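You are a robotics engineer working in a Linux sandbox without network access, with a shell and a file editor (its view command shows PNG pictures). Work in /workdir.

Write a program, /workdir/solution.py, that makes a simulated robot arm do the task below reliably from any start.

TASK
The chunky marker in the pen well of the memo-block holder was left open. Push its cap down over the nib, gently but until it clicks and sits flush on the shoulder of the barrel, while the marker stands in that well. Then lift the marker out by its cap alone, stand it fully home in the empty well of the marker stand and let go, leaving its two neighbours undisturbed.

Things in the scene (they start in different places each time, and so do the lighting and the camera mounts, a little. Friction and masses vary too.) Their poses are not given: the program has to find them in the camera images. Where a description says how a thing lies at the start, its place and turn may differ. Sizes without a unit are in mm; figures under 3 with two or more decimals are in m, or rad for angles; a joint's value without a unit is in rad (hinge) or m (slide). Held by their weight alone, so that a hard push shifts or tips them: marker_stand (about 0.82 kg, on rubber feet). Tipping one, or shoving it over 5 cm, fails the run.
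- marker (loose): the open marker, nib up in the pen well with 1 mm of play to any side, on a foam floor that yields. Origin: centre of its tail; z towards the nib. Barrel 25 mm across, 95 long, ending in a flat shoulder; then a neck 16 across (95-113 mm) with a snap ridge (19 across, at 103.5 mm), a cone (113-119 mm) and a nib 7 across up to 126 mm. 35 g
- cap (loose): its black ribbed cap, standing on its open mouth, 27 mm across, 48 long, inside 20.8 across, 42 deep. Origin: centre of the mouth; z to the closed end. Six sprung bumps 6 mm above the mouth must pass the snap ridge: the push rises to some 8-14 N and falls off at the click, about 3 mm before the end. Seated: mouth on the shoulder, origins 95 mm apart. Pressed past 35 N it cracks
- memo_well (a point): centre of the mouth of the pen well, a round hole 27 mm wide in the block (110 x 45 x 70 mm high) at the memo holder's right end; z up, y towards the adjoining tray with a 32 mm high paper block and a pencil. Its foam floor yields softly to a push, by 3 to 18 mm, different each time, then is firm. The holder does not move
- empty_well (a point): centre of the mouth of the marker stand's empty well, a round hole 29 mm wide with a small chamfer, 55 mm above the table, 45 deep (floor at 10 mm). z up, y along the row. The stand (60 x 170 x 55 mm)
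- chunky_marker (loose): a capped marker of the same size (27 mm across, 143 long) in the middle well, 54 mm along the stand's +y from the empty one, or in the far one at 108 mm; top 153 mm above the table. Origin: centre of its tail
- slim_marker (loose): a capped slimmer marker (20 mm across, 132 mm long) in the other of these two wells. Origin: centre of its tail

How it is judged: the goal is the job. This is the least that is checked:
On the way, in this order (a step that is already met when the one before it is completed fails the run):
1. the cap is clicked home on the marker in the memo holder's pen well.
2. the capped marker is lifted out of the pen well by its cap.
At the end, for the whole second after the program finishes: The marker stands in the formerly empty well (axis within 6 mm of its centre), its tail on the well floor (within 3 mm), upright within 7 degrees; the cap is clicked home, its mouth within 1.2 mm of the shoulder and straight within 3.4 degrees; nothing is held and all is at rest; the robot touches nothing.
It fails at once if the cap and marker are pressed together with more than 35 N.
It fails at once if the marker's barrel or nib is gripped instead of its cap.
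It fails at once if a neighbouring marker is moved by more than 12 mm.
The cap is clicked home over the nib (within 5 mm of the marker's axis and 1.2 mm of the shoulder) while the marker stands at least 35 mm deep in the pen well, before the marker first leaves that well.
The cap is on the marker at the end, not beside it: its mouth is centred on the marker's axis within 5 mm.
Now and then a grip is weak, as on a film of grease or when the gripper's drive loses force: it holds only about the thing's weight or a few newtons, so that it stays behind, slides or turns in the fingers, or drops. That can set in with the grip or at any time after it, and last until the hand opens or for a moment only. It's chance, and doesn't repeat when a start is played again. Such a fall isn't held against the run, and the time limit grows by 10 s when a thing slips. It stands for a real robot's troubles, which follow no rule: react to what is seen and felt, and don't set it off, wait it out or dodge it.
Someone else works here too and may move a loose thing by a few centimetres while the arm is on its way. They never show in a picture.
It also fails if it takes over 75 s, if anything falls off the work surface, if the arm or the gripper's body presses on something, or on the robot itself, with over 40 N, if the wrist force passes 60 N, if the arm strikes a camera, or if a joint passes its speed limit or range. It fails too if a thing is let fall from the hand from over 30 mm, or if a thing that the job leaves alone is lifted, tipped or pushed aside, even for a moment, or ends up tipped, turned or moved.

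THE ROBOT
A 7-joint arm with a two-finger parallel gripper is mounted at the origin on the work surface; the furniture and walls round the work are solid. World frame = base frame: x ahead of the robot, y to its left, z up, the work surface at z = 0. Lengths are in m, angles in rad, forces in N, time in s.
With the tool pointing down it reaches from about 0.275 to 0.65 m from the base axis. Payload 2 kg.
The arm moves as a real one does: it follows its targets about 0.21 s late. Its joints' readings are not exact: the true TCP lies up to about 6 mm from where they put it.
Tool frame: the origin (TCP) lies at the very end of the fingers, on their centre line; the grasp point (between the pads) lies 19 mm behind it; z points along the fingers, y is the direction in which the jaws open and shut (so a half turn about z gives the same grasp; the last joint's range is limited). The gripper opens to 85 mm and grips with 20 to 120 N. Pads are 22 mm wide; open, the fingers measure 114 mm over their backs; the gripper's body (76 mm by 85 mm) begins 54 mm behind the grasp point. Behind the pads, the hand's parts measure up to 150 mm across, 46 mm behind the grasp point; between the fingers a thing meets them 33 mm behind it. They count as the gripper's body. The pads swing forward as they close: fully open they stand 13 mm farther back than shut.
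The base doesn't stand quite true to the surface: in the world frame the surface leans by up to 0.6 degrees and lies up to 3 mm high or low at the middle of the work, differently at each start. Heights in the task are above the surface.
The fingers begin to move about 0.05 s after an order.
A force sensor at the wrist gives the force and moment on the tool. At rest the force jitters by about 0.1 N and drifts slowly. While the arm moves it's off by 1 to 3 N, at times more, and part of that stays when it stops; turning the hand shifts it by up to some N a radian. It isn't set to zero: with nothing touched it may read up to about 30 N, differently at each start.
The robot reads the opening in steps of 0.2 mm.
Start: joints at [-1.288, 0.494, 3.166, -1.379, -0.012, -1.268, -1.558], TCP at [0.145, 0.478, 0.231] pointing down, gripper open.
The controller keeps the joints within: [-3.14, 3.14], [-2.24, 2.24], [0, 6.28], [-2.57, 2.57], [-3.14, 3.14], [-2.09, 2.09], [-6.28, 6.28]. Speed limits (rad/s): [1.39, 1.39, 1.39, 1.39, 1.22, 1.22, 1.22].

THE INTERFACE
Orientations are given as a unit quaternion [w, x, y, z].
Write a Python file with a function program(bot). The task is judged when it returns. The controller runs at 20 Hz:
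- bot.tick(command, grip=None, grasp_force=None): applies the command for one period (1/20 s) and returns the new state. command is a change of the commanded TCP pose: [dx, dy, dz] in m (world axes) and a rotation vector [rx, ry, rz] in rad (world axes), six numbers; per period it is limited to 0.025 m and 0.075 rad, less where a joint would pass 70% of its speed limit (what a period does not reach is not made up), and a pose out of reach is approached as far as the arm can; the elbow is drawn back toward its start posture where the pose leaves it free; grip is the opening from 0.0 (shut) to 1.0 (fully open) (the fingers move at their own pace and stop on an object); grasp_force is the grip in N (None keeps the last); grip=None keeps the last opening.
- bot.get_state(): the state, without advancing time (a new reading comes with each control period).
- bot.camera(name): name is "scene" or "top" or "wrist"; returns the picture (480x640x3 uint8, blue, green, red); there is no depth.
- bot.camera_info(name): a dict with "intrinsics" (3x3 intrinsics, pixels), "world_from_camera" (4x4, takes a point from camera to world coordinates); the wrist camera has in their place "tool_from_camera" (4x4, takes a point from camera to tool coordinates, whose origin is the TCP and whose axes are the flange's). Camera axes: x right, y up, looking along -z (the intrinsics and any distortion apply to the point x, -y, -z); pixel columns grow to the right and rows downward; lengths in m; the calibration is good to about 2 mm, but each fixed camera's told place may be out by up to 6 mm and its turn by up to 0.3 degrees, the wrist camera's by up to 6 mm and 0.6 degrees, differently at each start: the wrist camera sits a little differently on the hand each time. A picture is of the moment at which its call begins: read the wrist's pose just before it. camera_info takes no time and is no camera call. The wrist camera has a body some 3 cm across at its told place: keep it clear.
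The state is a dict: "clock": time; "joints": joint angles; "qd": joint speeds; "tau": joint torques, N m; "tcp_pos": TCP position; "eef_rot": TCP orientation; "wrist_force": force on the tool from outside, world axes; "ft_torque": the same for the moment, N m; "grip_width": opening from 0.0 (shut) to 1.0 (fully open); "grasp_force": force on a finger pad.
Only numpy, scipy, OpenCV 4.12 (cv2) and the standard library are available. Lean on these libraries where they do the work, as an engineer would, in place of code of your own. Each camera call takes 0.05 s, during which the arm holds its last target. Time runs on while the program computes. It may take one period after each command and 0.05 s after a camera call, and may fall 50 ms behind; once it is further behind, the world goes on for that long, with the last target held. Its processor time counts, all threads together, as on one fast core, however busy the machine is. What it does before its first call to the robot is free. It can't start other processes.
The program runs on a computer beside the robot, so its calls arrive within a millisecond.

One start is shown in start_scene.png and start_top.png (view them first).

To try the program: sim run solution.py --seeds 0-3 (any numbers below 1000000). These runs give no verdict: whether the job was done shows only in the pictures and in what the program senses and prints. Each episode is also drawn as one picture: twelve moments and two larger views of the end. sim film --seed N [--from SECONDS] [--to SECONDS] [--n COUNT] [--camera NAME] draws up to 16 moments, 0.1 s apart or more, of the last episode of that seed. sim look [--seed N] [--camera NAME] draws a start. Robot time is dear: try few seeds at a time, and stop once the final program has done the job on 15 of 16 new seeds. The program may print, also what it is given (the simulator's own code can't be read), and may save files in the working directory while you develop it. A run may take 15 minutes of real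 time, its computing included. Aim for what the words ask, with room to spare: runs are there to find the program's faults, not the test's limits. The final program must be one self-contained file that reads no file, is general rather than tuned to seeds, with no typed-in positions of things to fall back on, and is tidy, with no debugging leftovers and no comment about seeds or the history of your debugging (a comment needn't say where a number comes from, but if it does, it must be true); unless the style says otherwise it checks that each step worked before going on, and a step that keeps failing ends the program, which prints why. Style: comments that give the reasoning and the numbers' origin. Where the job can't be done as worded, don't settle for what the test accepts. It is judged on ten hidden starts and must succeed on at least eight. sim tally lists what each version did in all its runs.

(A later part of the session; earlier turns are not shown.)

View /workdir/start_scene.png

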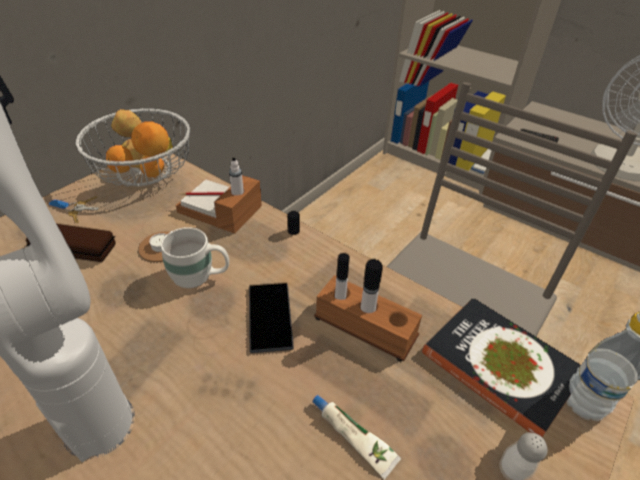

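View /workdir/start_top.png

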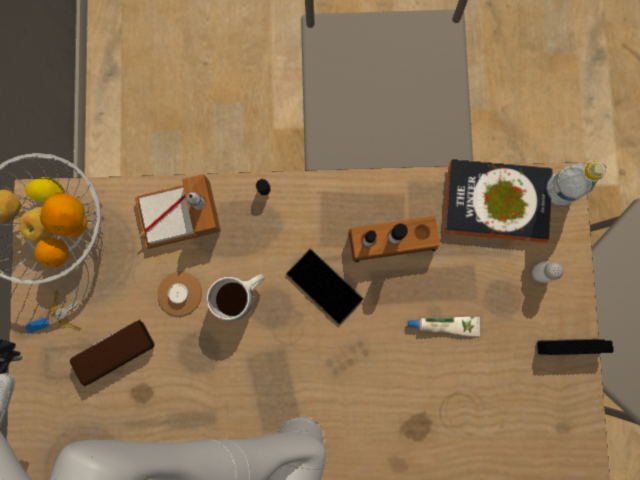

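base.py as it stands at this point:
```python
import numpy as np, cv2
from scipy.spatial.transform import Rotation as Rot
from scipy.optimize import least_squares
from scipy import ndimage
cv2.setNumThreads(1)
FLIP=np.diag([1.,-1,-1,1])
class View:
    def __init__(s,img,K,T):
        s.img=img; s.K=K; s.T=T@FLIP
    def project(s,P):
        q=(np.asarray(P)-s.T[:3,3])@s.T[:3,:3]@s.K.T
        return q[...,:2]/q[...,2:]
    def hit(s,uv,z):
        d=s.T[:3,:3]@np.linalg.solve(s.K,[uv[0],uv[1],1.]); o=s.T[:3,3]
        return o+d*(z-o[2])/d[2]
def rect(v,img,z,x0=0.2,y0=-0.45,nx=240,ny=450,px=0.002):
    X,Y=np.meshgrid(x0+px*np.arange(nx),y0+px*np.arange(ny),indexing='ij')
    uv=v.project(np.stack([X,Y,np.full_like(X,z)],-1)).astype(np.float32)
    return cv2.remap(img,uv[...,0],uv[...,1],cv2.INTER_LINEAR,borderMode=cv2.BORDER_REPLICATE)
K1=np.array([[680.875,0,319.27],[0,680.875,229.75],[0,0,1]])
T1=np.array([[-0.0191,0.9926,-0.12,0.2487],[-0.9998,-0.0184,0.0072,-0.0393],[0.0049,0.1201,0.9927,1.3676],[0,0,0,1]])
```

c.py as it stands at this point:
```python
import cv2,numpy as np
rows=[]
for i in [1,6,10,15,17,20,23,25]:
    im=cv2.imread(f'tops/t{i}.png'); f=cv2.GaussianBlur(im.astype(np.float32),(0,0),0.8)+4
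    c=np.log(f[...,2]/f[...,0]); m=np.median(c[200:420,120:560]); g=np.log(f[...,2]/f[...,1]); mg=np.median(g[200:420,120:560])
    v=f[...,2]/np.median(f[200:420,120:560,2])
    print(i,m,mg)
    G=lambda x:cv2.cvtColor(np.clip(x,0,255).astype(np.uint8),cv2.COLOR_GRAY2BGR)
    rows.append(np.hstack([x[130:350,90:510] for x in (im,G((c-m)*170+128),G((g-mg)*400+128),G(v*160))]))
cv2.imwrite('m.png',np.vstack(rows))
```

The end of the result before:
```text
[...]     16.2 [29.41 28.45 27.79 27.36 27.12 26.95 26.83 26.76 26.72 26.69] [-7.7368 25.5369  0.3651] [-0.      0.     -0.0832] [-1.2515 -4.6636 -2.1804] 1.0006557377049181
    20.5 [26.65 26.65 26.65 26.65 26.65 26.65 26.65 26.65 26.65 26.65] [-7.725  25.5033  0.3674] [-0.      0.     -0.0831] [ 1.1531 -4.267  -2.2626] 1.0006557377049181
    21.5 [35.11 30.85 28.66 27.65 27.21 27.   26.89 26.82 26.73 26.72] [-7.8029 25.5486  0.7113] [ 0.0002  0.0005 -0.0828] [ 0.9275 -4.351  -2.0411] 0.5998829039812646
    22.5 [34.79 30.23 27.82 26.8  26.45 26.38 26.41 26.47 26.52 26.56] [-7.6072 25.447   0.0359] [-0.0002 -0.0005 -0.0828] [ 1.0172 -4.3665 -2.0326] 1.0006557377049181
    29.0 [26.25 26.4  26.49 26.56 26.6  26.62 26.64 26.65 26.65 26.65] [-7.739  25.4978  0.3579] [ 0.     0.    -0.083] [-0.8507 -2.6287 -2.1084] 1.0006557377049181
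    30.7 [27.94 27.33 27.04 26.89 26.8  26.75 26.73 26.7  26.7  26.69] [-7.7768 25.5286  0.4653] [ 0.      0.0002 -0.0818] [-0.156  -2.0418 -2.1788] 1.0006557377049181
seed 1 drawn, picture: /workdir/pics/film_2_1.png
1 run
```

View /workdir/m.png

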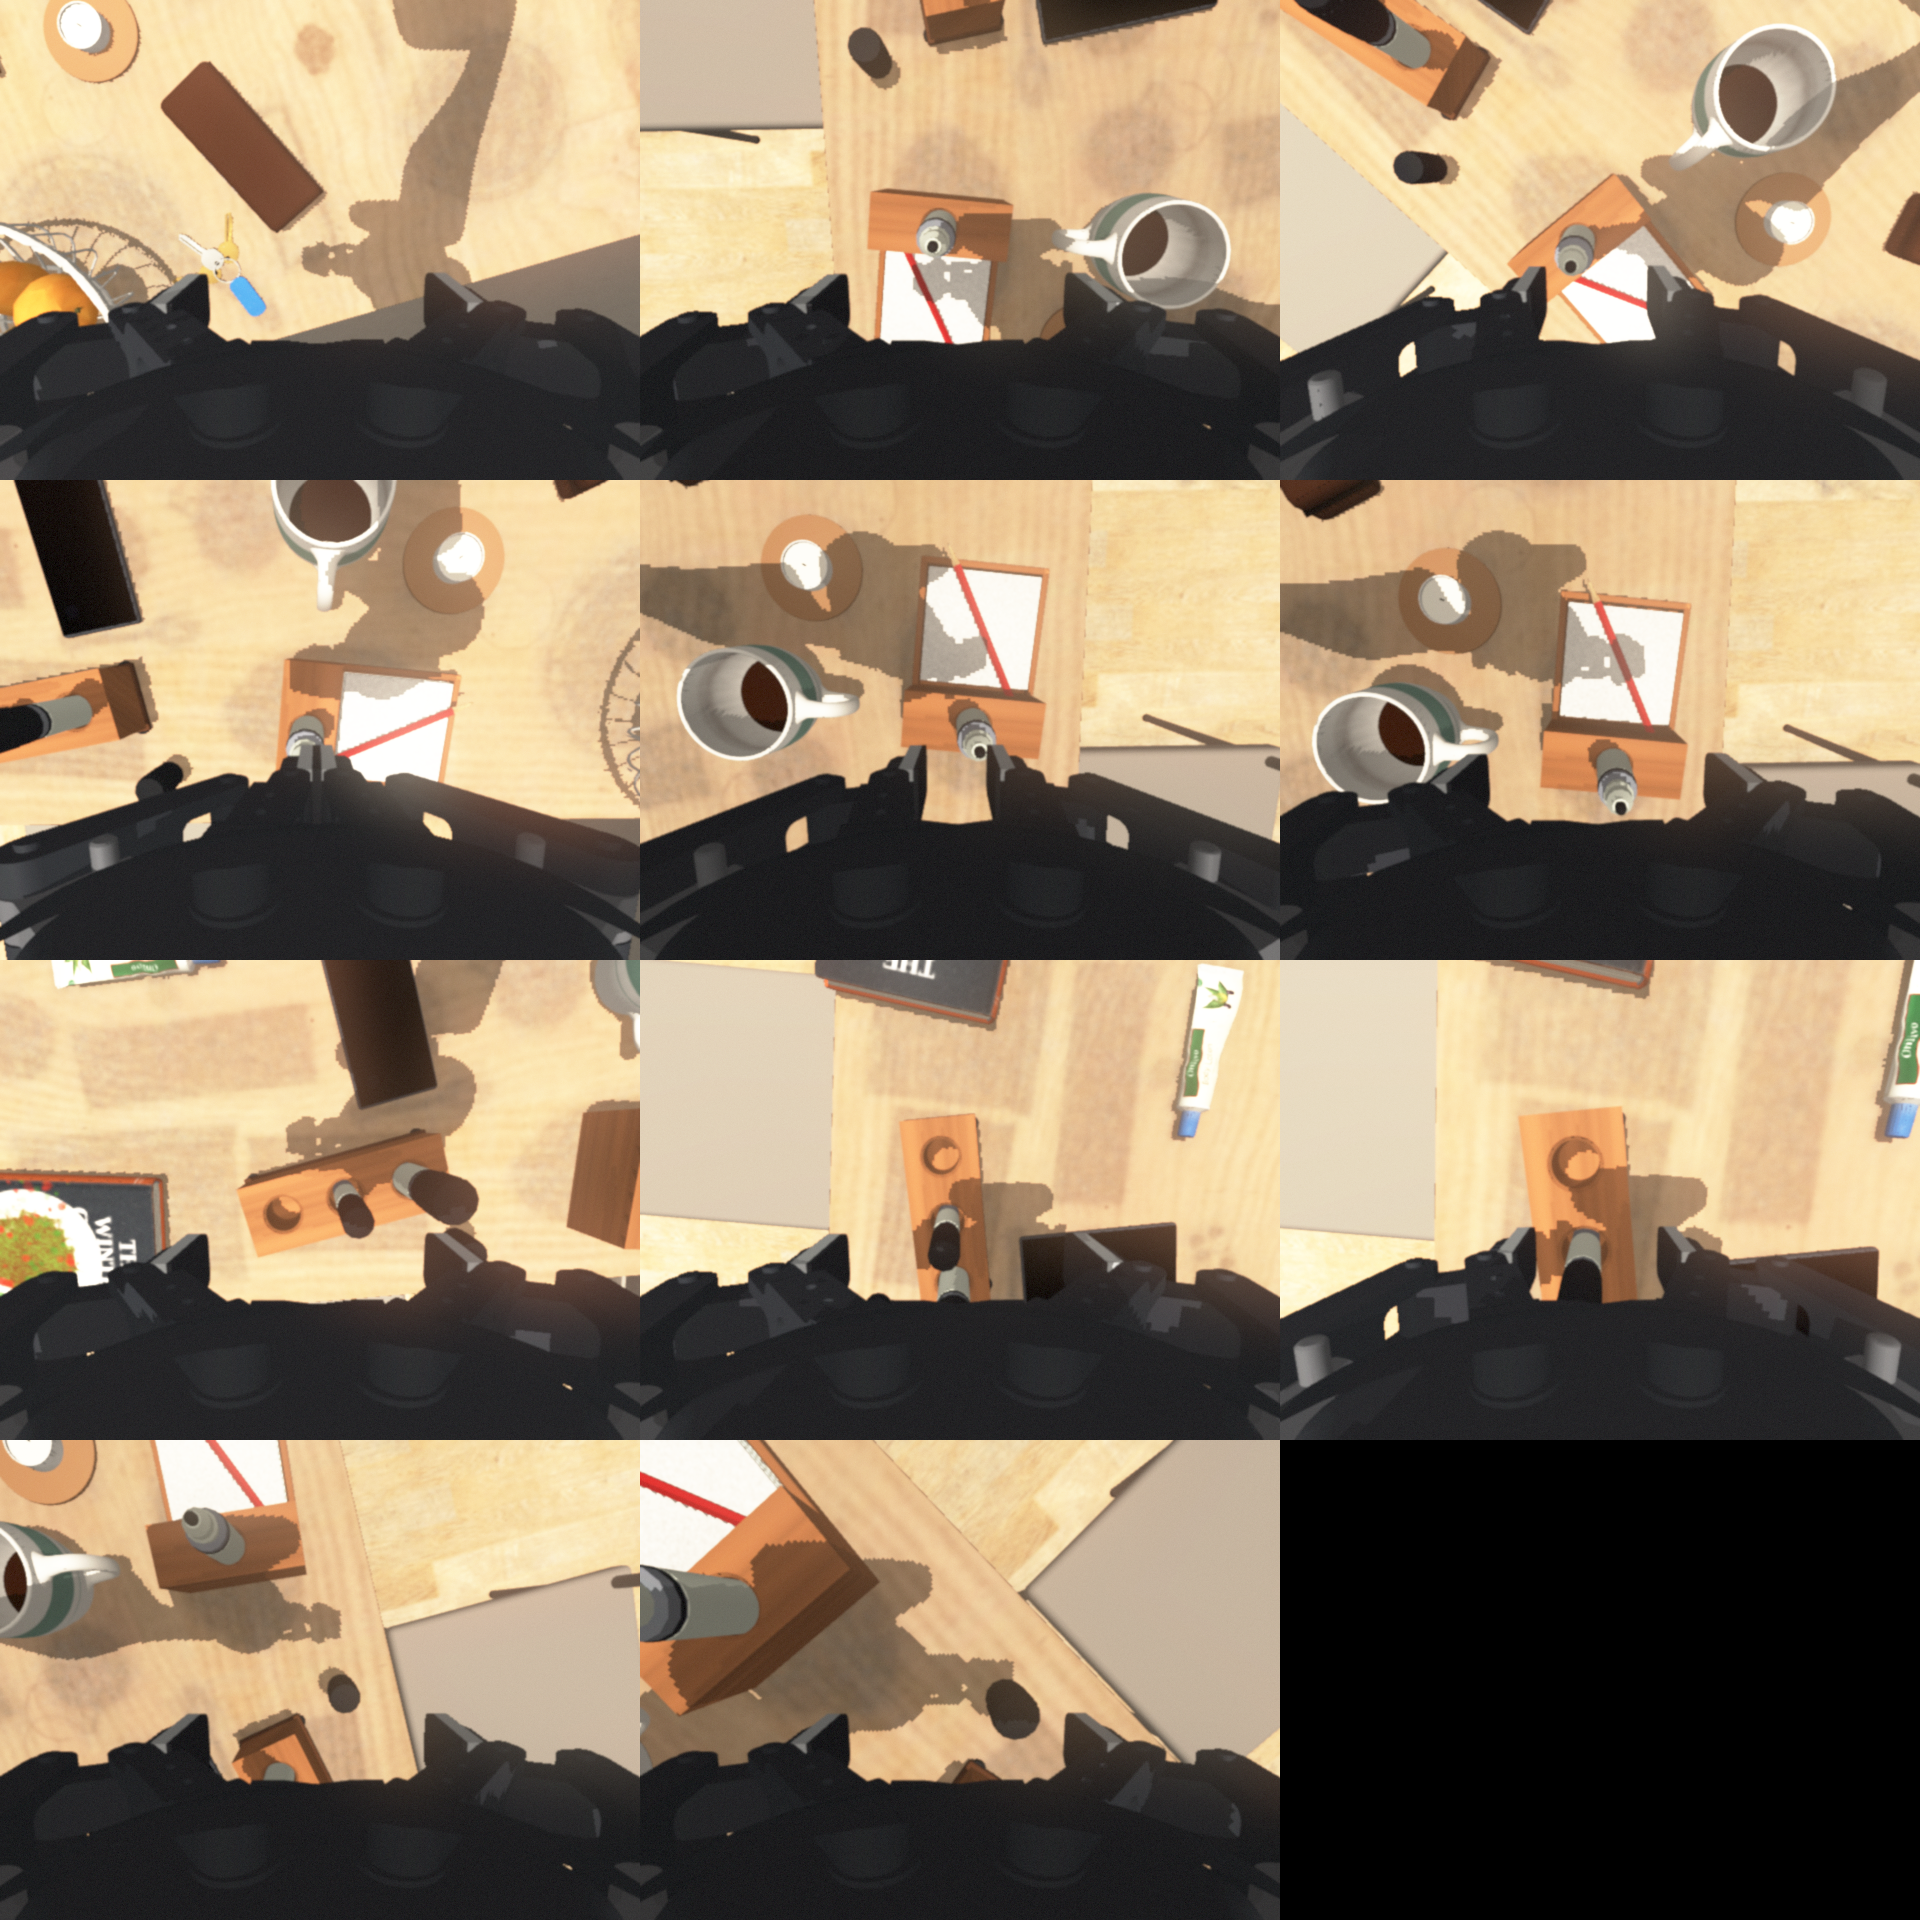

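```bash
cd /workdir; cat > c.py <<'E'
from base import *
import pickle
np.set_printoptions(precision=2,suppress=True,linewidth=150)
l,S,I=pickle.load(open('d/p1.pkl','rb'))
def crop(i,x,y,w=60,z=5): return cv2.resize(cv2.getRectSubPix(S[i][1],(2*w,2*w),(x,y)),None,fx=4,fy=4,interpolation=cv2.INTER_CUBIC)
a=[crop(1,293,245),crop(2,292,265),crop(4,339,272),crop(5,341,327),crop(4,316,300),crop(3,316,300),crop(10,190,300),crop(10,440,300),crop(10,372,270),crop(8,296,202),crop(7,301,195),crop(6,283,252)]
cv2.imwrite('m.png',np.vstack([np.hstack(a[i:i+4]) for i in range(0,12,4)]))
obs=[]
for i,(x,y) in {1:(293,246),2:(292,266),4:(339,272),5:(341,327),9:(191,78)}.items():
    g=S[i][1][y-12:y+13,x-12:x+13].mean(2); lab,n=ndimage.label(g<(g[12,12]+np.percentile(g,70))/2); m=lab==lab[12,12]
    c=ndimage.center_of_mass(m); print(i,m.sum(),c); obs.append((i,np.array([x-12+c[1],y-12+c[0]])))
def view(i,d):
    s=S[i][0];T=np.eye(4);T[:3,:3]=Rot.from_quat(s['eef_rot'],scalar_first=True).as_matrix();T[:3,3]=s['tcp_pos']
    C=I['tool_from_camera'].copy();C[:3,3]+=d[:3];C[:3,:3]=Rot.from_rotvec(d[3:]).as_matrix()@C[:3,:3]
    return View(S[i][1],I['intrinsics'],T@C)
for O in (obs,obs[:4],[obs[0],obs[2],obs[3]]):
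  f=lambda p:np.r_[np.concatenate([(view(i,p[:6]).project(p[6:])-u)/.4 for i,u in O]),p[:3]/.0035,p[3:6]/.006]
  r=least_squares(f,np.r_[np.zeros(6),.43,.11,.15],x_scale=.001);print(r.x*1e3,r.fun[:-6]*.4, np.sqrt(np.diag(np.linalg.inv(r.jac.T@r.jac)))*1e3)
E
python3 c.py
```

View /workdir/m.png

```text
1 103 (np.float64(12.427184466019417), np.float64(11.194174757281553))
2 111 (np.float64(12.441441441441441), np.float64(10.117117117117116))
4 204 (np.float64(13.465686274509803), np.float64(17.36764705882353))
5 112 (np.float64(13.071428571428571), np.float64(11.348214285714286))
9 165 (np.float64(12.042424242424243), np.float64(11.666666666666666))
[ -3.65  -3.82  -0.03  -2.27   7.24   4.71 441.13 112.21 151.72] [ 0.1  -0.36  0.11  0.46 -3.   -0.74  2.17  0.84  0.55 -0.22] [1.2  1.16 3.5  5.53 5.47 1.86 0.11 0.12 3.52]
[ -3.55  -2.91  -0.02  -5.54   0.04 -21.02 441.96 112.15 146.04] [ 0.2  -0.59  0.05  0.67 -2.03 -0.15  1.77  0.05] [1.27 1.22 3.5  5.57 5.67 5.24 0.2  0.21 4.09]
[ -3.69  -2.84  -0.03  -5.43  -0.54 -22.1  442.08 112.3  145.73] [ 0.01 -0.01 -1.89 -0.07  1.86  0.05] [1.27 1.22 3.5  5.58 5.67 5.26 0.22 0.23 4.11]
```

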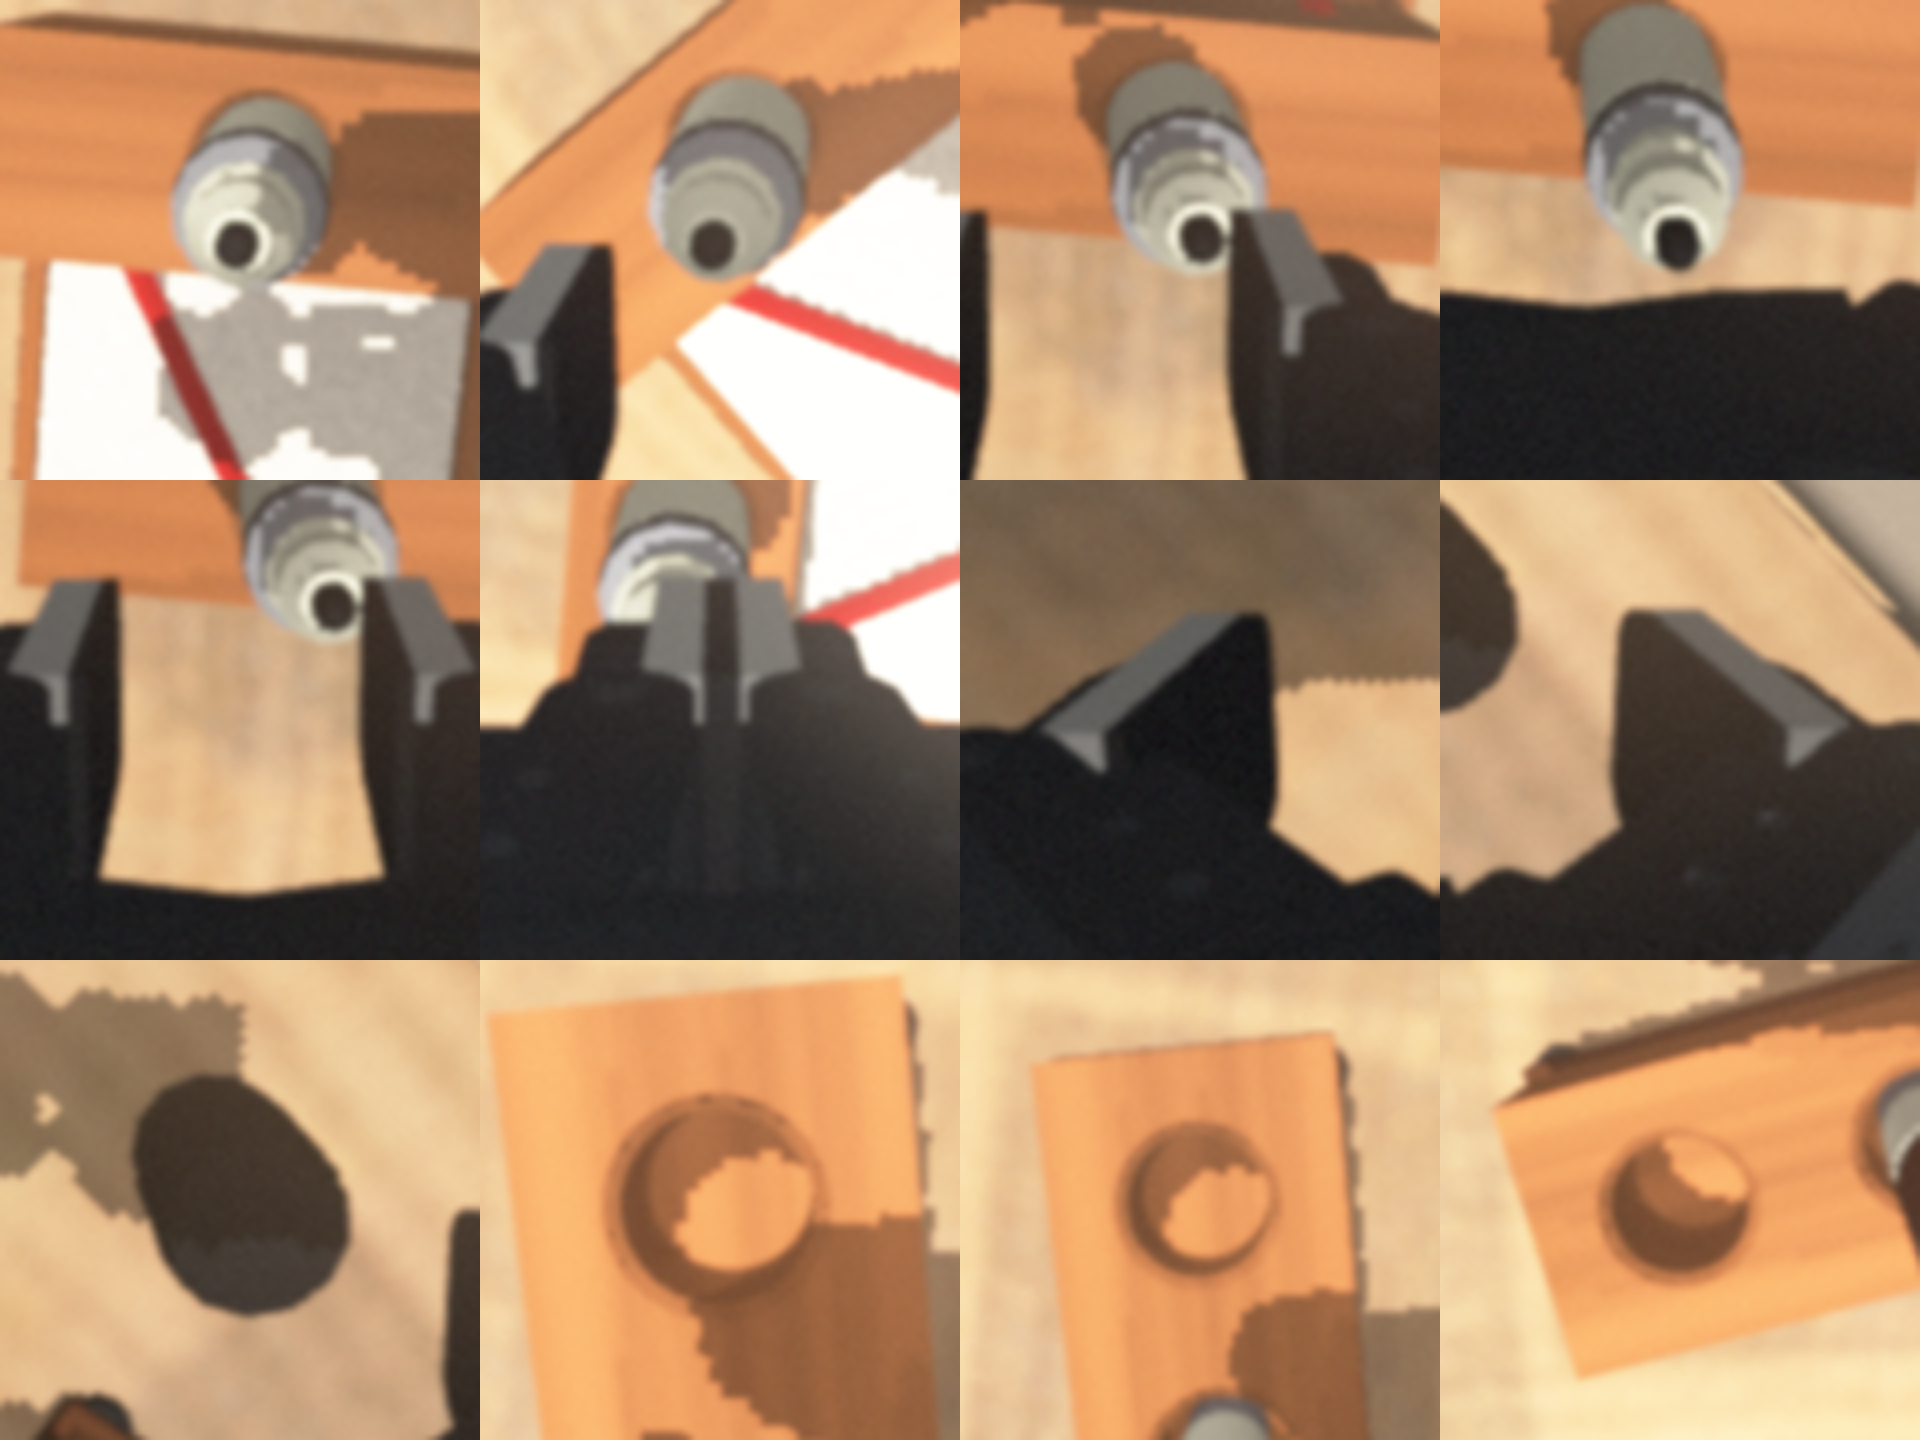

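```bash
cd /workdir; cat > s1_vision.py <<'E'
"""Cap the open marker in the memo holder, then stand it in the marker stand.

The overhead camera finds the things to within a centimetre. The wrist camera,
first calibrated against the fingertips it sees, then measures each of them
just before it is touched. Heights at contact come from the force sensor.
Units are m, rad, N and s. Sizes are from the task sheet unless said otherwise.
"""
import cv2
import numpy as np
from scipy import ndimage
from scipy.optimize import least_squares
from scipy.spatial.transform import Rotation

cv2.setNumThreads(1)

# The things.
CAP_R, CAP_LEN = 0.0135, 0.048
BARREL_R, BARREL_LEN = 0.0125, 0.095
NIB_R, NIB_LEN, MARKER_LEN = 0.0035, 0.007, 0.126
BLOCK_LEN, BLOCK_WIDTH, BLOCK_TOP = 0.110, 0.045, 0.070
PAPER_SIDE = 0.095              # measured in the overhead picture
NIB_HEIGHT = 0.151              # triangulated; only a first guess at run time
STAND_WIDTH, STAND_LEN, STAND_TOP = 0.060, 0.170, 0.055
WELL_PITCH, WELL_FLOOR = 0.054, 0.010
NEIGHBOUR_TOP = 0.153

# The hand.
FULL_OPENING, PAD_WIDTH = 0.085, 0.022
PAD_SETBACK = 0.013             # open fingertips stand this far behind the TCP

UP = np.array([0.0, 0.0, 1.0])


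class Failure(Exception):
    """A step that cannot be completed; the message says why."""


def heading(yaw):
    return np.array([np.cos(yaw), np.sin(yaw), 0.0])


def wrap(angle):
    return (angle + np.pi) % (2 * np.pi) - np.pi


def at_height(point, z):
    return np.array([point[0], point[1], z])


# --------------------------------------------------------------------------
# Pictures
# --------------------------------------------------------------------------

class View:
    """A picture and the pose of its camera in the frame it is measured in."""

    def __init__(self, image, intrinsics, pose):
        self.image, self.intrinsics, self.pose = image, intrinsics, pose
        self.origin = pose[:3, 3]
        self.axes = pose[:3, :3] * [1, -1, -1]

    def project(self, points):
        q = (np.asarray(points) - self.origin) @ self.axes @ self.intrinsics.T
        return q[..., :2] / q[..., 2:]

    def onto_plane(self, pixel, z):
        ray = self.axes @ np.linalg.solve(self.intrinsics, [*pixel, 1.0])
        return self.origin + ray * (z - self.origin[2]) / ray[2]

    def rectify(self, channel, grid):
        """The channel as it lies on a grid of 3-D points."""
        uv = self.project(grid).astype(np.float32)
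        return cv2.remap(channel, uv[..., 0], uv[..., 1], cv2.INTER_LINEAR,
                         borderMode=cv2.BORDER_REPLICATE)

    def smoothed(self):
        # The offset keeps the noise of black pixels out of the logarithms.
        return cv2.GaussianBlur(self.image.astype(np.float32), (0, 0), 0.7) + 6

    def brightness(self):
        """Log of red: wood and desk are bright in it, black plastic is not."""
        return np.log(self.smoothed()[..., 2])

    def warmth(self):
        """Log of red over blue. Shadows leave it alone: it is about 0 on the
        grey barrel, 0.5 on the desk and 1 on the wood of stand and holder."""
        bgr = self.smoothed()
        return np.log(bgr[..., 2] / bgr[..., 0])


def sample(channel, pixels):
    return ndimage.map_coordinates(channel, [pixels[..., 1], pixels[..., 0]],
                                   order=1, mode="nearest")


def plane_grid(centre, half_x, half_y, step):
    """Points on the level plane through centre; rows follow x, columns y."""
    x, y = np.meshgrid(np.arange(-half_x, half_x + step / 2, step),
                       np.arange(-half_y, half_y + step / 2, step), indexing="ij")
    return np.asarray(centre) + np.stack([x, y, np.zeros_like(x)], axis=-1)


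def disc(diameter):
    size = int(diameter) | 1
    return cv2.getStructuringElement(cv2.MORPH_ELLIPSE, (size, size))


def cylinder(start, end, radius):
    """The points of the two rims of a cylinder."""
    axis = (end - start) / np.linalg.norm(end - start)
    a = np.cross(axis, np.eye(3)[np.argmin(np.abs(axis))])
    a /= np.linalg.norm(a)
    t = np.linspace(0, 2 * np.pi, 32, endpoint=False)[:, None]
    rim = radius * (np.cos(t) * a + np.sin(t) * np.cross(axis, a))
    return np.vstack([start + rim, end + rim])


def rising_edges(channel, pixels, normals, reach):
    """Where the channel rises fastest along each normal, and how fast per pixel."""
    steps = np.arange(-reach - 1, reach + 1.01, 0.5)
    profiles = sample(channel, pixels[:, None] + steps[:, None] * normals[:, None])
    slope = np.gradient(profiles, 0.5, axis=1)
    best = slope[:, 2:-2].argmax(axis=1) + 2
    window = best[:, None] + np.arange(-2, 3)
    peak = np.take_along_axis(slope, window, axis=1)
    weight = peak - peak.min(axis=1, keepdims=True) + 1e-9
    offset = (weight * steps[window]).sum(axis=1) / weight.sum(axis=1)
    return pixels + offset[:, None] * normals, peak[:, 2]


def line_distance(a, b, pixels):
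    """Signed distance of each pixel from the line through a and b."""
    d, r = b - a, pixels - a
    return (d[..., 0] * r[..., 1] - d[..., 1] * r[..., 0]) / np.linalg.norm(d, axis=-1)


def outline_samples(corners, count=90):
    """Evenly spaced pixels on the convex hull of corners, with their outward
    normals and the indices of the two corners each lies between."""
    first = cv2.convexHull(corners.astype(np.float32), returnPoints=False).ravel()
    second = np.roll(first, -1)
    sides = corners[second] - corners[first]
    lengths = np.linalg.norm(sides, axis=1)
    ends = np.cumsum(lengths)
    along = (np.arange(count) + 0.5) * ends[-1] / count
    k = np.searchsorted(ends, along)
    tangents = sides[k] / lengths[k, None]
    pixels = corners[second[k]] - tangents * (ends[k] - along)[:, None]
    return pixels, tangents[:, ::-1] * [1, -1], first[k], second[k]


def fit_outline(shape, guess, spread, evidence, min_slope, reaches=(8, 4, 2)):
    """Fit a convex body to its outline in one or more pictures.

    shape(parameters) gives the body's corner points. spread is the standard
    deviation of the guess. evidence holds (view, channel, usable) triples: the
    channel rises from the body to its background, and usable(pixels) masks out
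    what is hidden. Returns the parameters and the share of the outline in the
    last picture that has an edge within a pixel of the fit.
    """
    guess, spread = np.asarray(guess, float), np.asarray(spread, float)
    scaled, support = np.zeros(len(guess)), 0.0
    for reach in reaches:
        found = []
        for view, channel, usable in evidence:
            corners = view.project(shape(guess + scaled * spread))
            pixels, normals, first, second = outline_samples(corners)
            edges, slope = rising_edges(channel, pixels, normals, reach)
            visible = usable(pixels)
            keep = visible & (slope > min_slope)
            if keep.sum() < 8:
                return guess, 0.0
            found.append((view, first[keep], second[keep], edges[keep]))

        def misses(x):
            points = shape(guess + x * spread)
            return [line_distance(v.project(points[i]), v.project(points[j]), e)
                    for v, i, j, e in found]

        scaled = least_squares(lambda x: np.concatenate([*misses(x), 0.5 * x]), scaled,
                               loss="cauchy", f_scale=reach / 4, max_nfev=12).x
        support = np.sum(np.abs(misses(scaled)[-1]) < 1.0) / visible.sum()
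    return guess + scaled * spread, support


def calibrate_on_fingertips(images, intrinsics, told):
    """The wrist camera's true pose on the hand, from pictures with the hand open.

    The told place may be 6 mm out, three times the play in the empty well. The
    tips of the open pads are known points of the tool frame, so their outline
    fixes the camera where it matters, next to the TCP. The brightest value of
    each pixel over the pictures leaves the black pads on a light background.
    """
    channel = np.max([View(image, intrinsics, told).smoothed()[..., 2]
                      for image in images], axis=0)
    lines = []      # ends of an edge in the tool frame, and its outward normal
    for side in (-1, 1):
        corner = np.array([-PAD_WIDTH / 2, side * FULL_OPENING / 2, -PAD_SETBACK])
        lines.append((corner + [0.005, 0, 0], corner + [0.014, 0, 0], [side, 0]))
        lines.append((corner + [0, side * 0.0015, 0], corner + [0, side * 0.004, 0], [0, -1]))
    spread = np.array([0.004] * 3 + [0.004])

    def pose(x):
        # Of the camera's turn only that about the tool axis shows in the pads.
        result = told.copy()
        result[:3, 3] += x[:3] * spread[:3]
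        result[:3, :3] = Rotation.from_rotvec(UP * x[3] * spread[3]).as_matrix() @ told[:3, :3]
        return result

    x = np.zeros(4)
    # The long inner edges go first: the short top edges are missed until the
    # columns are right.
    for used, reach in ((lines[::2], 24), (lines, 22), (lines, 4)):
        view, found = View(None, intrinsics, pose(x)), []
        for a, b, normal in used:
            pixels = view.project(np.linspace(a, b, 8))
            edges, _ = rising_edges(channel, pixels, np.tile(normal, (8, 1)), reach)
            found.append((np.array([a, b]), edges))

        def misses(x):
            view = View(None, intrinsics, pose(x))
            return np.concatenate([line_distance(*view.project(ends), edges)
                                   for ends, edges in found])

        x = least_squares(lambda x: np.r_[misses(x), 0.5 * x], x, loss="soft_l1").x
    if np.median(np.abs(misses(x))) > 1.0 or np.linalg.norm(x[:3] * spread[:3]) > 0.014:
        raise Failure("the wrist camera does not show the fingertips where they should be")
    return pose(x)


# --------------------------------------------------------------------------
# The overhead survey
# --------------------------------------------------------------------------

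class Survey:
    """Rough places of the things, from one overhead picture."""

    STEP = 0.0025

    def __init__(self, view):
        self.view = view
        # The grid spans the arm's reach in front of its base.
        self.grid = plane_grid([0.42, 0.0, STAND_TOP], 0.26, 0.48, self.STEP)
        self.warmth, self.brightness = view.warmth(), view.brightness()
        # The desk fills most of the grid, so the medians are the desk's values.
        self.warmth -= np.median(view.rectify(self.warmth, self.grid))
        self.brightness -= np.median(view.rectify(self.brightness, self.grid))
        # +1 on wood, 0 on the desk, -1 on grey and white things. Very dark
        # pixels have no reliable colour.
        wood = np.clip(self.warmth / 0.35, -1, 1) * (self.brightness > -1.0)
        self.wood = view.rectify(wood.astype(np.float32), self.grid)

    def match(self, pattern, radius, yaws, count):
        """The best few (score, place, yaw) of pattern(u, v), v along the yaw."""
        offsets = plane_grid(np.zeros(3), radius, radius, self.STEP)
        pad = len(offsets) // 2
        wood = cv2.copyMakeBorder(self.wood, pad, pad, pad, pad, cv2.BORDER_CONSTANT)
        scores = []
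        for yaw in yaws:
            template = pattern(offsets @ heading(yaw - np.pi / 2), offsets @ heading(yaw))
            template = (template / np.abs(template).sum()).astype(np.float32)
            scores.append(cv2.matchTemplate(wood, template, cv2.TM_CCORR))
        best, which = np.max(scores, axis=0), np.argmax(scores, axis=0)
        return [(best[i], self.grid[i], yaws[which[i]]) for i in peaks(best, 21, count)]

    def holder(self):
        """Mouth of the pen well, and the direction of the paper tray."""
        def pattern(u, v):
            block = (np.abs(u) < BLOCK_LEN / 2) & (np.abs(v) < BLOCK_WIDTH / 2)
            paper = ((np.abs(u) < PAPER_SIDE / 2)
                     & (np.abs(v - (BLOCK_WIDTH + PAPER_SIDE) / 2) < PAPER_SIDE / 2))
            around = (np.abs(u) < BLOCK_LEN / 2 + 0.01) & (np.abs(v + 0.005) < BLOCK_WIDTH / 2 + 0.005)
            return 2.0 * block * (np.hypot(u, v) > 0.02) - 1.0 * paper - 1.0 * (around & ~block)

        score, place, yaw = self.match(pattern, 0.13, np.radians(np.arange(0, 360, 8)), 1)[0]
        if score < 0.4:
            raise Failure("the memo holder is not in the overhead picture")
        return at_height(place, BLOCK_TOP), yaw

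    def stand(self):
        """Mouth of the empty well, and the direction of the row from there."""
        def pattern(u, v):
            top = (np.abs(u) < STAND_WIDTH / 2) & (np.abs(v) < STAND_LEN / 2)
            around = (np.abs(u) < STAND_WIDTH / 2 + 0.012) & (np.abs(v) < STAND_LEN / 2 + 0.012)
            return 2.0 * top - 1.0 * around

        options = []
        for score, centre, axis in self.match(pattern, 0.11, np.radians(np.arange(0, 180, 5)), 4):
            for yaw in (axis, axis + np.pi):
                # Dark, colourless caps must show above two wells and not the third.
                wells = centre + np.outer([-WELL_PITCH, 0, WELL_PITCH], heading(yaw))
                caps = [self.cap_likeness(at_height(w, NEIGHBOUR_TOP - 0.015)) for w in wells]
                options.append((score * (min(caps[1:]) - caps[0]), wells[0], wrap(yaw)))
        score, well, yaw = max(options, key=lambda option: option[0])
        if score < 0.1:
            raise Failure("no marker stand with an empty end well is in the overhead picture")
        return well, yaw

    def cap_likeness(self, point):
        pixels = self.view.project(plane_grid(point, 0.006, 0.006, 0.003))
        return np.percentile(-sample(self.brightness + self.warmth, pixels), 75)

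    def caps(self, stand_well, stand_yaw):
        """Places of small black things other than the stand's markers, best first."""
        grid = self.grid + UP * (0.7 * CAP_LEN - STAND_TOP)
        score = dark_spots(self.view, grid, self.STEP, 2 * CAP_R)
        for k in (1, 2):
            for z in np.linspace(0.10, NEIGHBOUR_TOP, 3):
                marker = at_height(stand_well + k * WELL_PITCH * heading(stand_yaw), z)
                seen_at = self.view.onto_plane(self.view.project(marker), grid[0, 0, 2])
                score[np.linalg.norm(grid - seen_at, axis=-1) < 0.025] = 0
        reach = np.linalg.norm(grid[..., :2], axis=-1)
        score[(reach < 0.275) | (reach > 0.65)] = 0
        return [grid[i] for i in peaks(score, 15, 3) if score[i] > 0.3]


def peaks(score, spacing, count):
    """Indices of the highest local maxima."""
    rows, cols = np.nonzero(score == ndimage.maximum_filter(score, spacing))
    return [(rows[k], cols[k]) for k in np.argsort(-score[rows, cols])[:count]]


def dark_spots(view, grid, step, diameter):
    """How much each grid point looks like the middle of a black spot that wide.

    The black-hat drops larger dark areas and the opening drops thinner ones.
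    Warmth is added in because a shadow keeps the desk's colour and black does not.
    """
    channel = view.rectify(view.brightness() + np.maximum(view.warmth(), 0), grid)
    spots = cv2.morphologyEx(channel, cv2.MORPH_BLACKHAT, disc(1.6 * diameter / step))
    spots = cv2.morphologyEx(spots, cv2.MORPH_OPEN, disc(0.65 * diameter / step))
    return cv2.GaussianBlur(spots, (0, 0), 0.25 * diameter / step)
E
cat > c.py <<'E'
from s1_vision import *
from base import K1,T1
import time
out=[]
for i in range(30):
    v=View(cv2.imread(f'tops/t{i}.png'),K1,T1); t=time.process_time(); s=Survey(v); im=v.image.copy()
    h,hy=s.holder(); w,wy=s.stand(); c=s.caps(w,wy); t=time.process_time()-t
    P=lambda p:tuple(int(round(x)) for x in v.project(p))
    cv2.line(im,P(h),P(h+.08*heading(hy)),(255,0,0),1);cv2.line(im,P(w),P(w+.108*heading(wy)),(0,255,0),1);cv2.circle(im,P(w),3,(0,255,0))
    g=s.grid+UP*(.7*CAP_LEN-STAND_TOP); d=dark_spots(v,g,s.STEP,.027)
    for k,p in enumerate(c): cv2.circle(im,P(p),12,(0,0,255) if k==0 else (255,255,0))
    print(i,round(t,2),[round(float(d.ravel()[np.linalg.norm(g-p,axis=-1).argmin()]),2) for p in c],h.round(3),w.round(3),c[0].round(3))
    out.append(im[130:350,90:510])
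out+=[out[0]*0]*2
cv2.imwrite('m.png',np.vstack([np.hstack(out[i:i+4]) for i in range(0,32,4)]))
import pickle
l,S,I=pickle.load(open('d/p1.pkl','rb'))
for idx in ([0,1],[0,1,5],[6,7],[9,10]):
    T=calibrate_on_fingertips([S[i][1] for i in idx],I['intrinsics'],I['tool_from_camera']); print((T-I['tool_from_camera'])[:3,3]*1e3,T[:3,3],T[0,0])
E
python3 c.py
```

View /workdir/m.png

```text
0 0.32 [1.63, 1.39, 1.21] [0.435 0.198 0.07 ] [ 0.308 -0.311  0.055] [0.473 0.135 0.034]
1 0.24 [2.75, 1.88, 1.28] [0.438 0.115 0.07 ] [ 0.437 -0.181  0.055] [ 0.16  -0.48   0.034]
2 0.22 [1.63, 1.57, 1.53] [0.43 0.18 0.07] [ 0.351 -0.258  0.055] [0.435 0.188 0.034]
3 0.26 [1.82, 1.51, 1.41] [0.453 0.145 0.07 ] [0.492 0.453 0.055] [ 0.445 -0.15   0.034]
4 0.27 [1.51, 1.41, 1.07] [0.435 0.208 0.07 ] [ 0.415 -0.234  0.055] [ 0.4   -0.052  0.034]
5 0.26 [1.36, 1.33, 1.09] [0.415 0.193 0.07 ] [ 0.31  -0.304  0.055] [0.395 0.108 0.034]
6 0.26 [1.31, 1.14, 1.06] [0.465 0.18  0.07 ] [ 0.476 -0.191  0.055] [0.473 0.19  0.034]
7 0.27 [2.76, 1.39, 1.33] [0.42  0.228 0.07 ] [ 0.308 -0.264  0.055] [ 0.16  -0.47   0.034]
8 0.3 [1.63, 1.44, 1.29] [0.413 0.208 0.07 ] [ 0.42  -0.261  0.055] [0.468 0.128 0.034]
9 0.25 [2.13, 2.09, 1.94] [ 0.488 -0.15   0.07 ] [0.499 0.453 0.055] [ 0.47  -0.082  0.034]
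10 0.28 [1.59, 1.22, 1.21] [0.46  0.193 0.07 ] [ 0.423 -0.191  0.055] [ 0.16  -0.48   0.034]
11 0.28 [2.5, 1.92, 1.91] [0.39  0.145 0.07 ] [0.353 0.154 0.055] [ 0.328 -0.345  0.034]
12 0.29 [1.34, 1.27, 1.26] [ 0.48  -0.197  0.07 ] [ 0.473 -0.234  0.055] [0.428 0.1   0.034]
13 0.29 [1.24, 1.11, 1.09] [0.478 0.208 0.07 ] [ 0.357 -0.246  0.055] [0.42  0.48  0.034]
14 0.28 [1.53, 1.41, 1.32] [0.455 0.185 0.07 ] [ 0.301 -0.299  0.055] [ 0.433 -0.062  0.034]
15 0.29 [1.63, 1.47, 1.42] [0.45  0.208 0.07 ] [ 0.437 -0.424  0.055] [ 0.423 -0.107  0.034]
16 0.28 [2.31, 2.01, 1.93] [0.45 0.09 0.07] [0.497 0.453 0.055] [ 0.403 -0.112  0.034]
17 0.28 [1.13, 0.99, 0.88] [0.443 0.195 0.07 ] [ 0.328 -0.264  0.055] [0.45  0.203 0.034]
18 0.28 [2.32, 2.05, 1.82] [0.398 0.153 0.07 ] [0.487 0.453 0.055] [ 0.393 -0.14   0.034]
19 0.26 [1.23, 1.17, 1.15] [0.403 0.125 0.07 ] [ 0.453 -0.211  0.055] [0.405 0.133 0.034]
20 0.29 [1.79, 1.18, 0.81] [0.418 0.195 0.07 ] [ 0.372 -0.239  0.055] [ 0.46  -0.01   0.034]
21 0.27 [1.26, 1.14, 1.12] [0.445 0.208 0.07 ] [ 0.376 -0.225  0.055] [ 0.44  -0.478  0.034]
22 0.26 [1.64, 1.43, 1.28] [0.435 0.168 0.07 ] [ 0.306 -0.251  0.055] [0.483 0.085 0.034]
23 0.28 [1.85, 1.38, 1.21] [0.468 0.213 0.07 ] [ 0.369 -0.172  0.055] [0.5   0.11  0.034]
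24 0.26 [2.2, 1.97, 1.52] [0.433 0.2   0.07 ] [ 0.445 -0.426  0.055] [ 0.443 -0.165  0.034]
25 0.22 [1.15, 0.98, 0.83] [0.473 0.16  0.07 ] [ 0.384 -0.2    0.055] [0.478 0.165 0.034]
26 0.25 [1.41, 1.29, 1.22] [0.42  0.205 0.07 ] [ 0.451 -0.195  0.055] [0.398 0.46  0.034]
27 0.24 [1.69, 1.15, 1.12] [0.428 0.183 0.07 ] [ 0.468 -0.173  0.055] [0.458 0.033 0.034]
28 0.24 [1.5, 1.37, 1.17] [0.448 0.243 0.07 ] [ 0.458 -0.259  0.055] [0.458 0.25  0.034]
29 0.2 [1.62, 1.54, 1.26] [0.423 0.183 0.07 ] [ 0.379 -0.178  0.055] [0.418 0.115 0.034]
[-3.06188063 -4.06813378  2.43504082] [-0.04993124 -0.00037379 -0.15247227] 0.006212706046906932
[-3.03510398 -4.0000125   2.56827225] [-0.04990446 -0.00030567 -0.15233904] 0.005660284322533535
[-3.06289513 -3.95055419  2.67030142] [-0.04993225 -0.00025621 -0.15223701] 0.004871477656842013
[-3.06890017 -3.92366079  2.45524931] [-0.04993826 -0.00022932 -0.15245206] 0.00444526345352833
```

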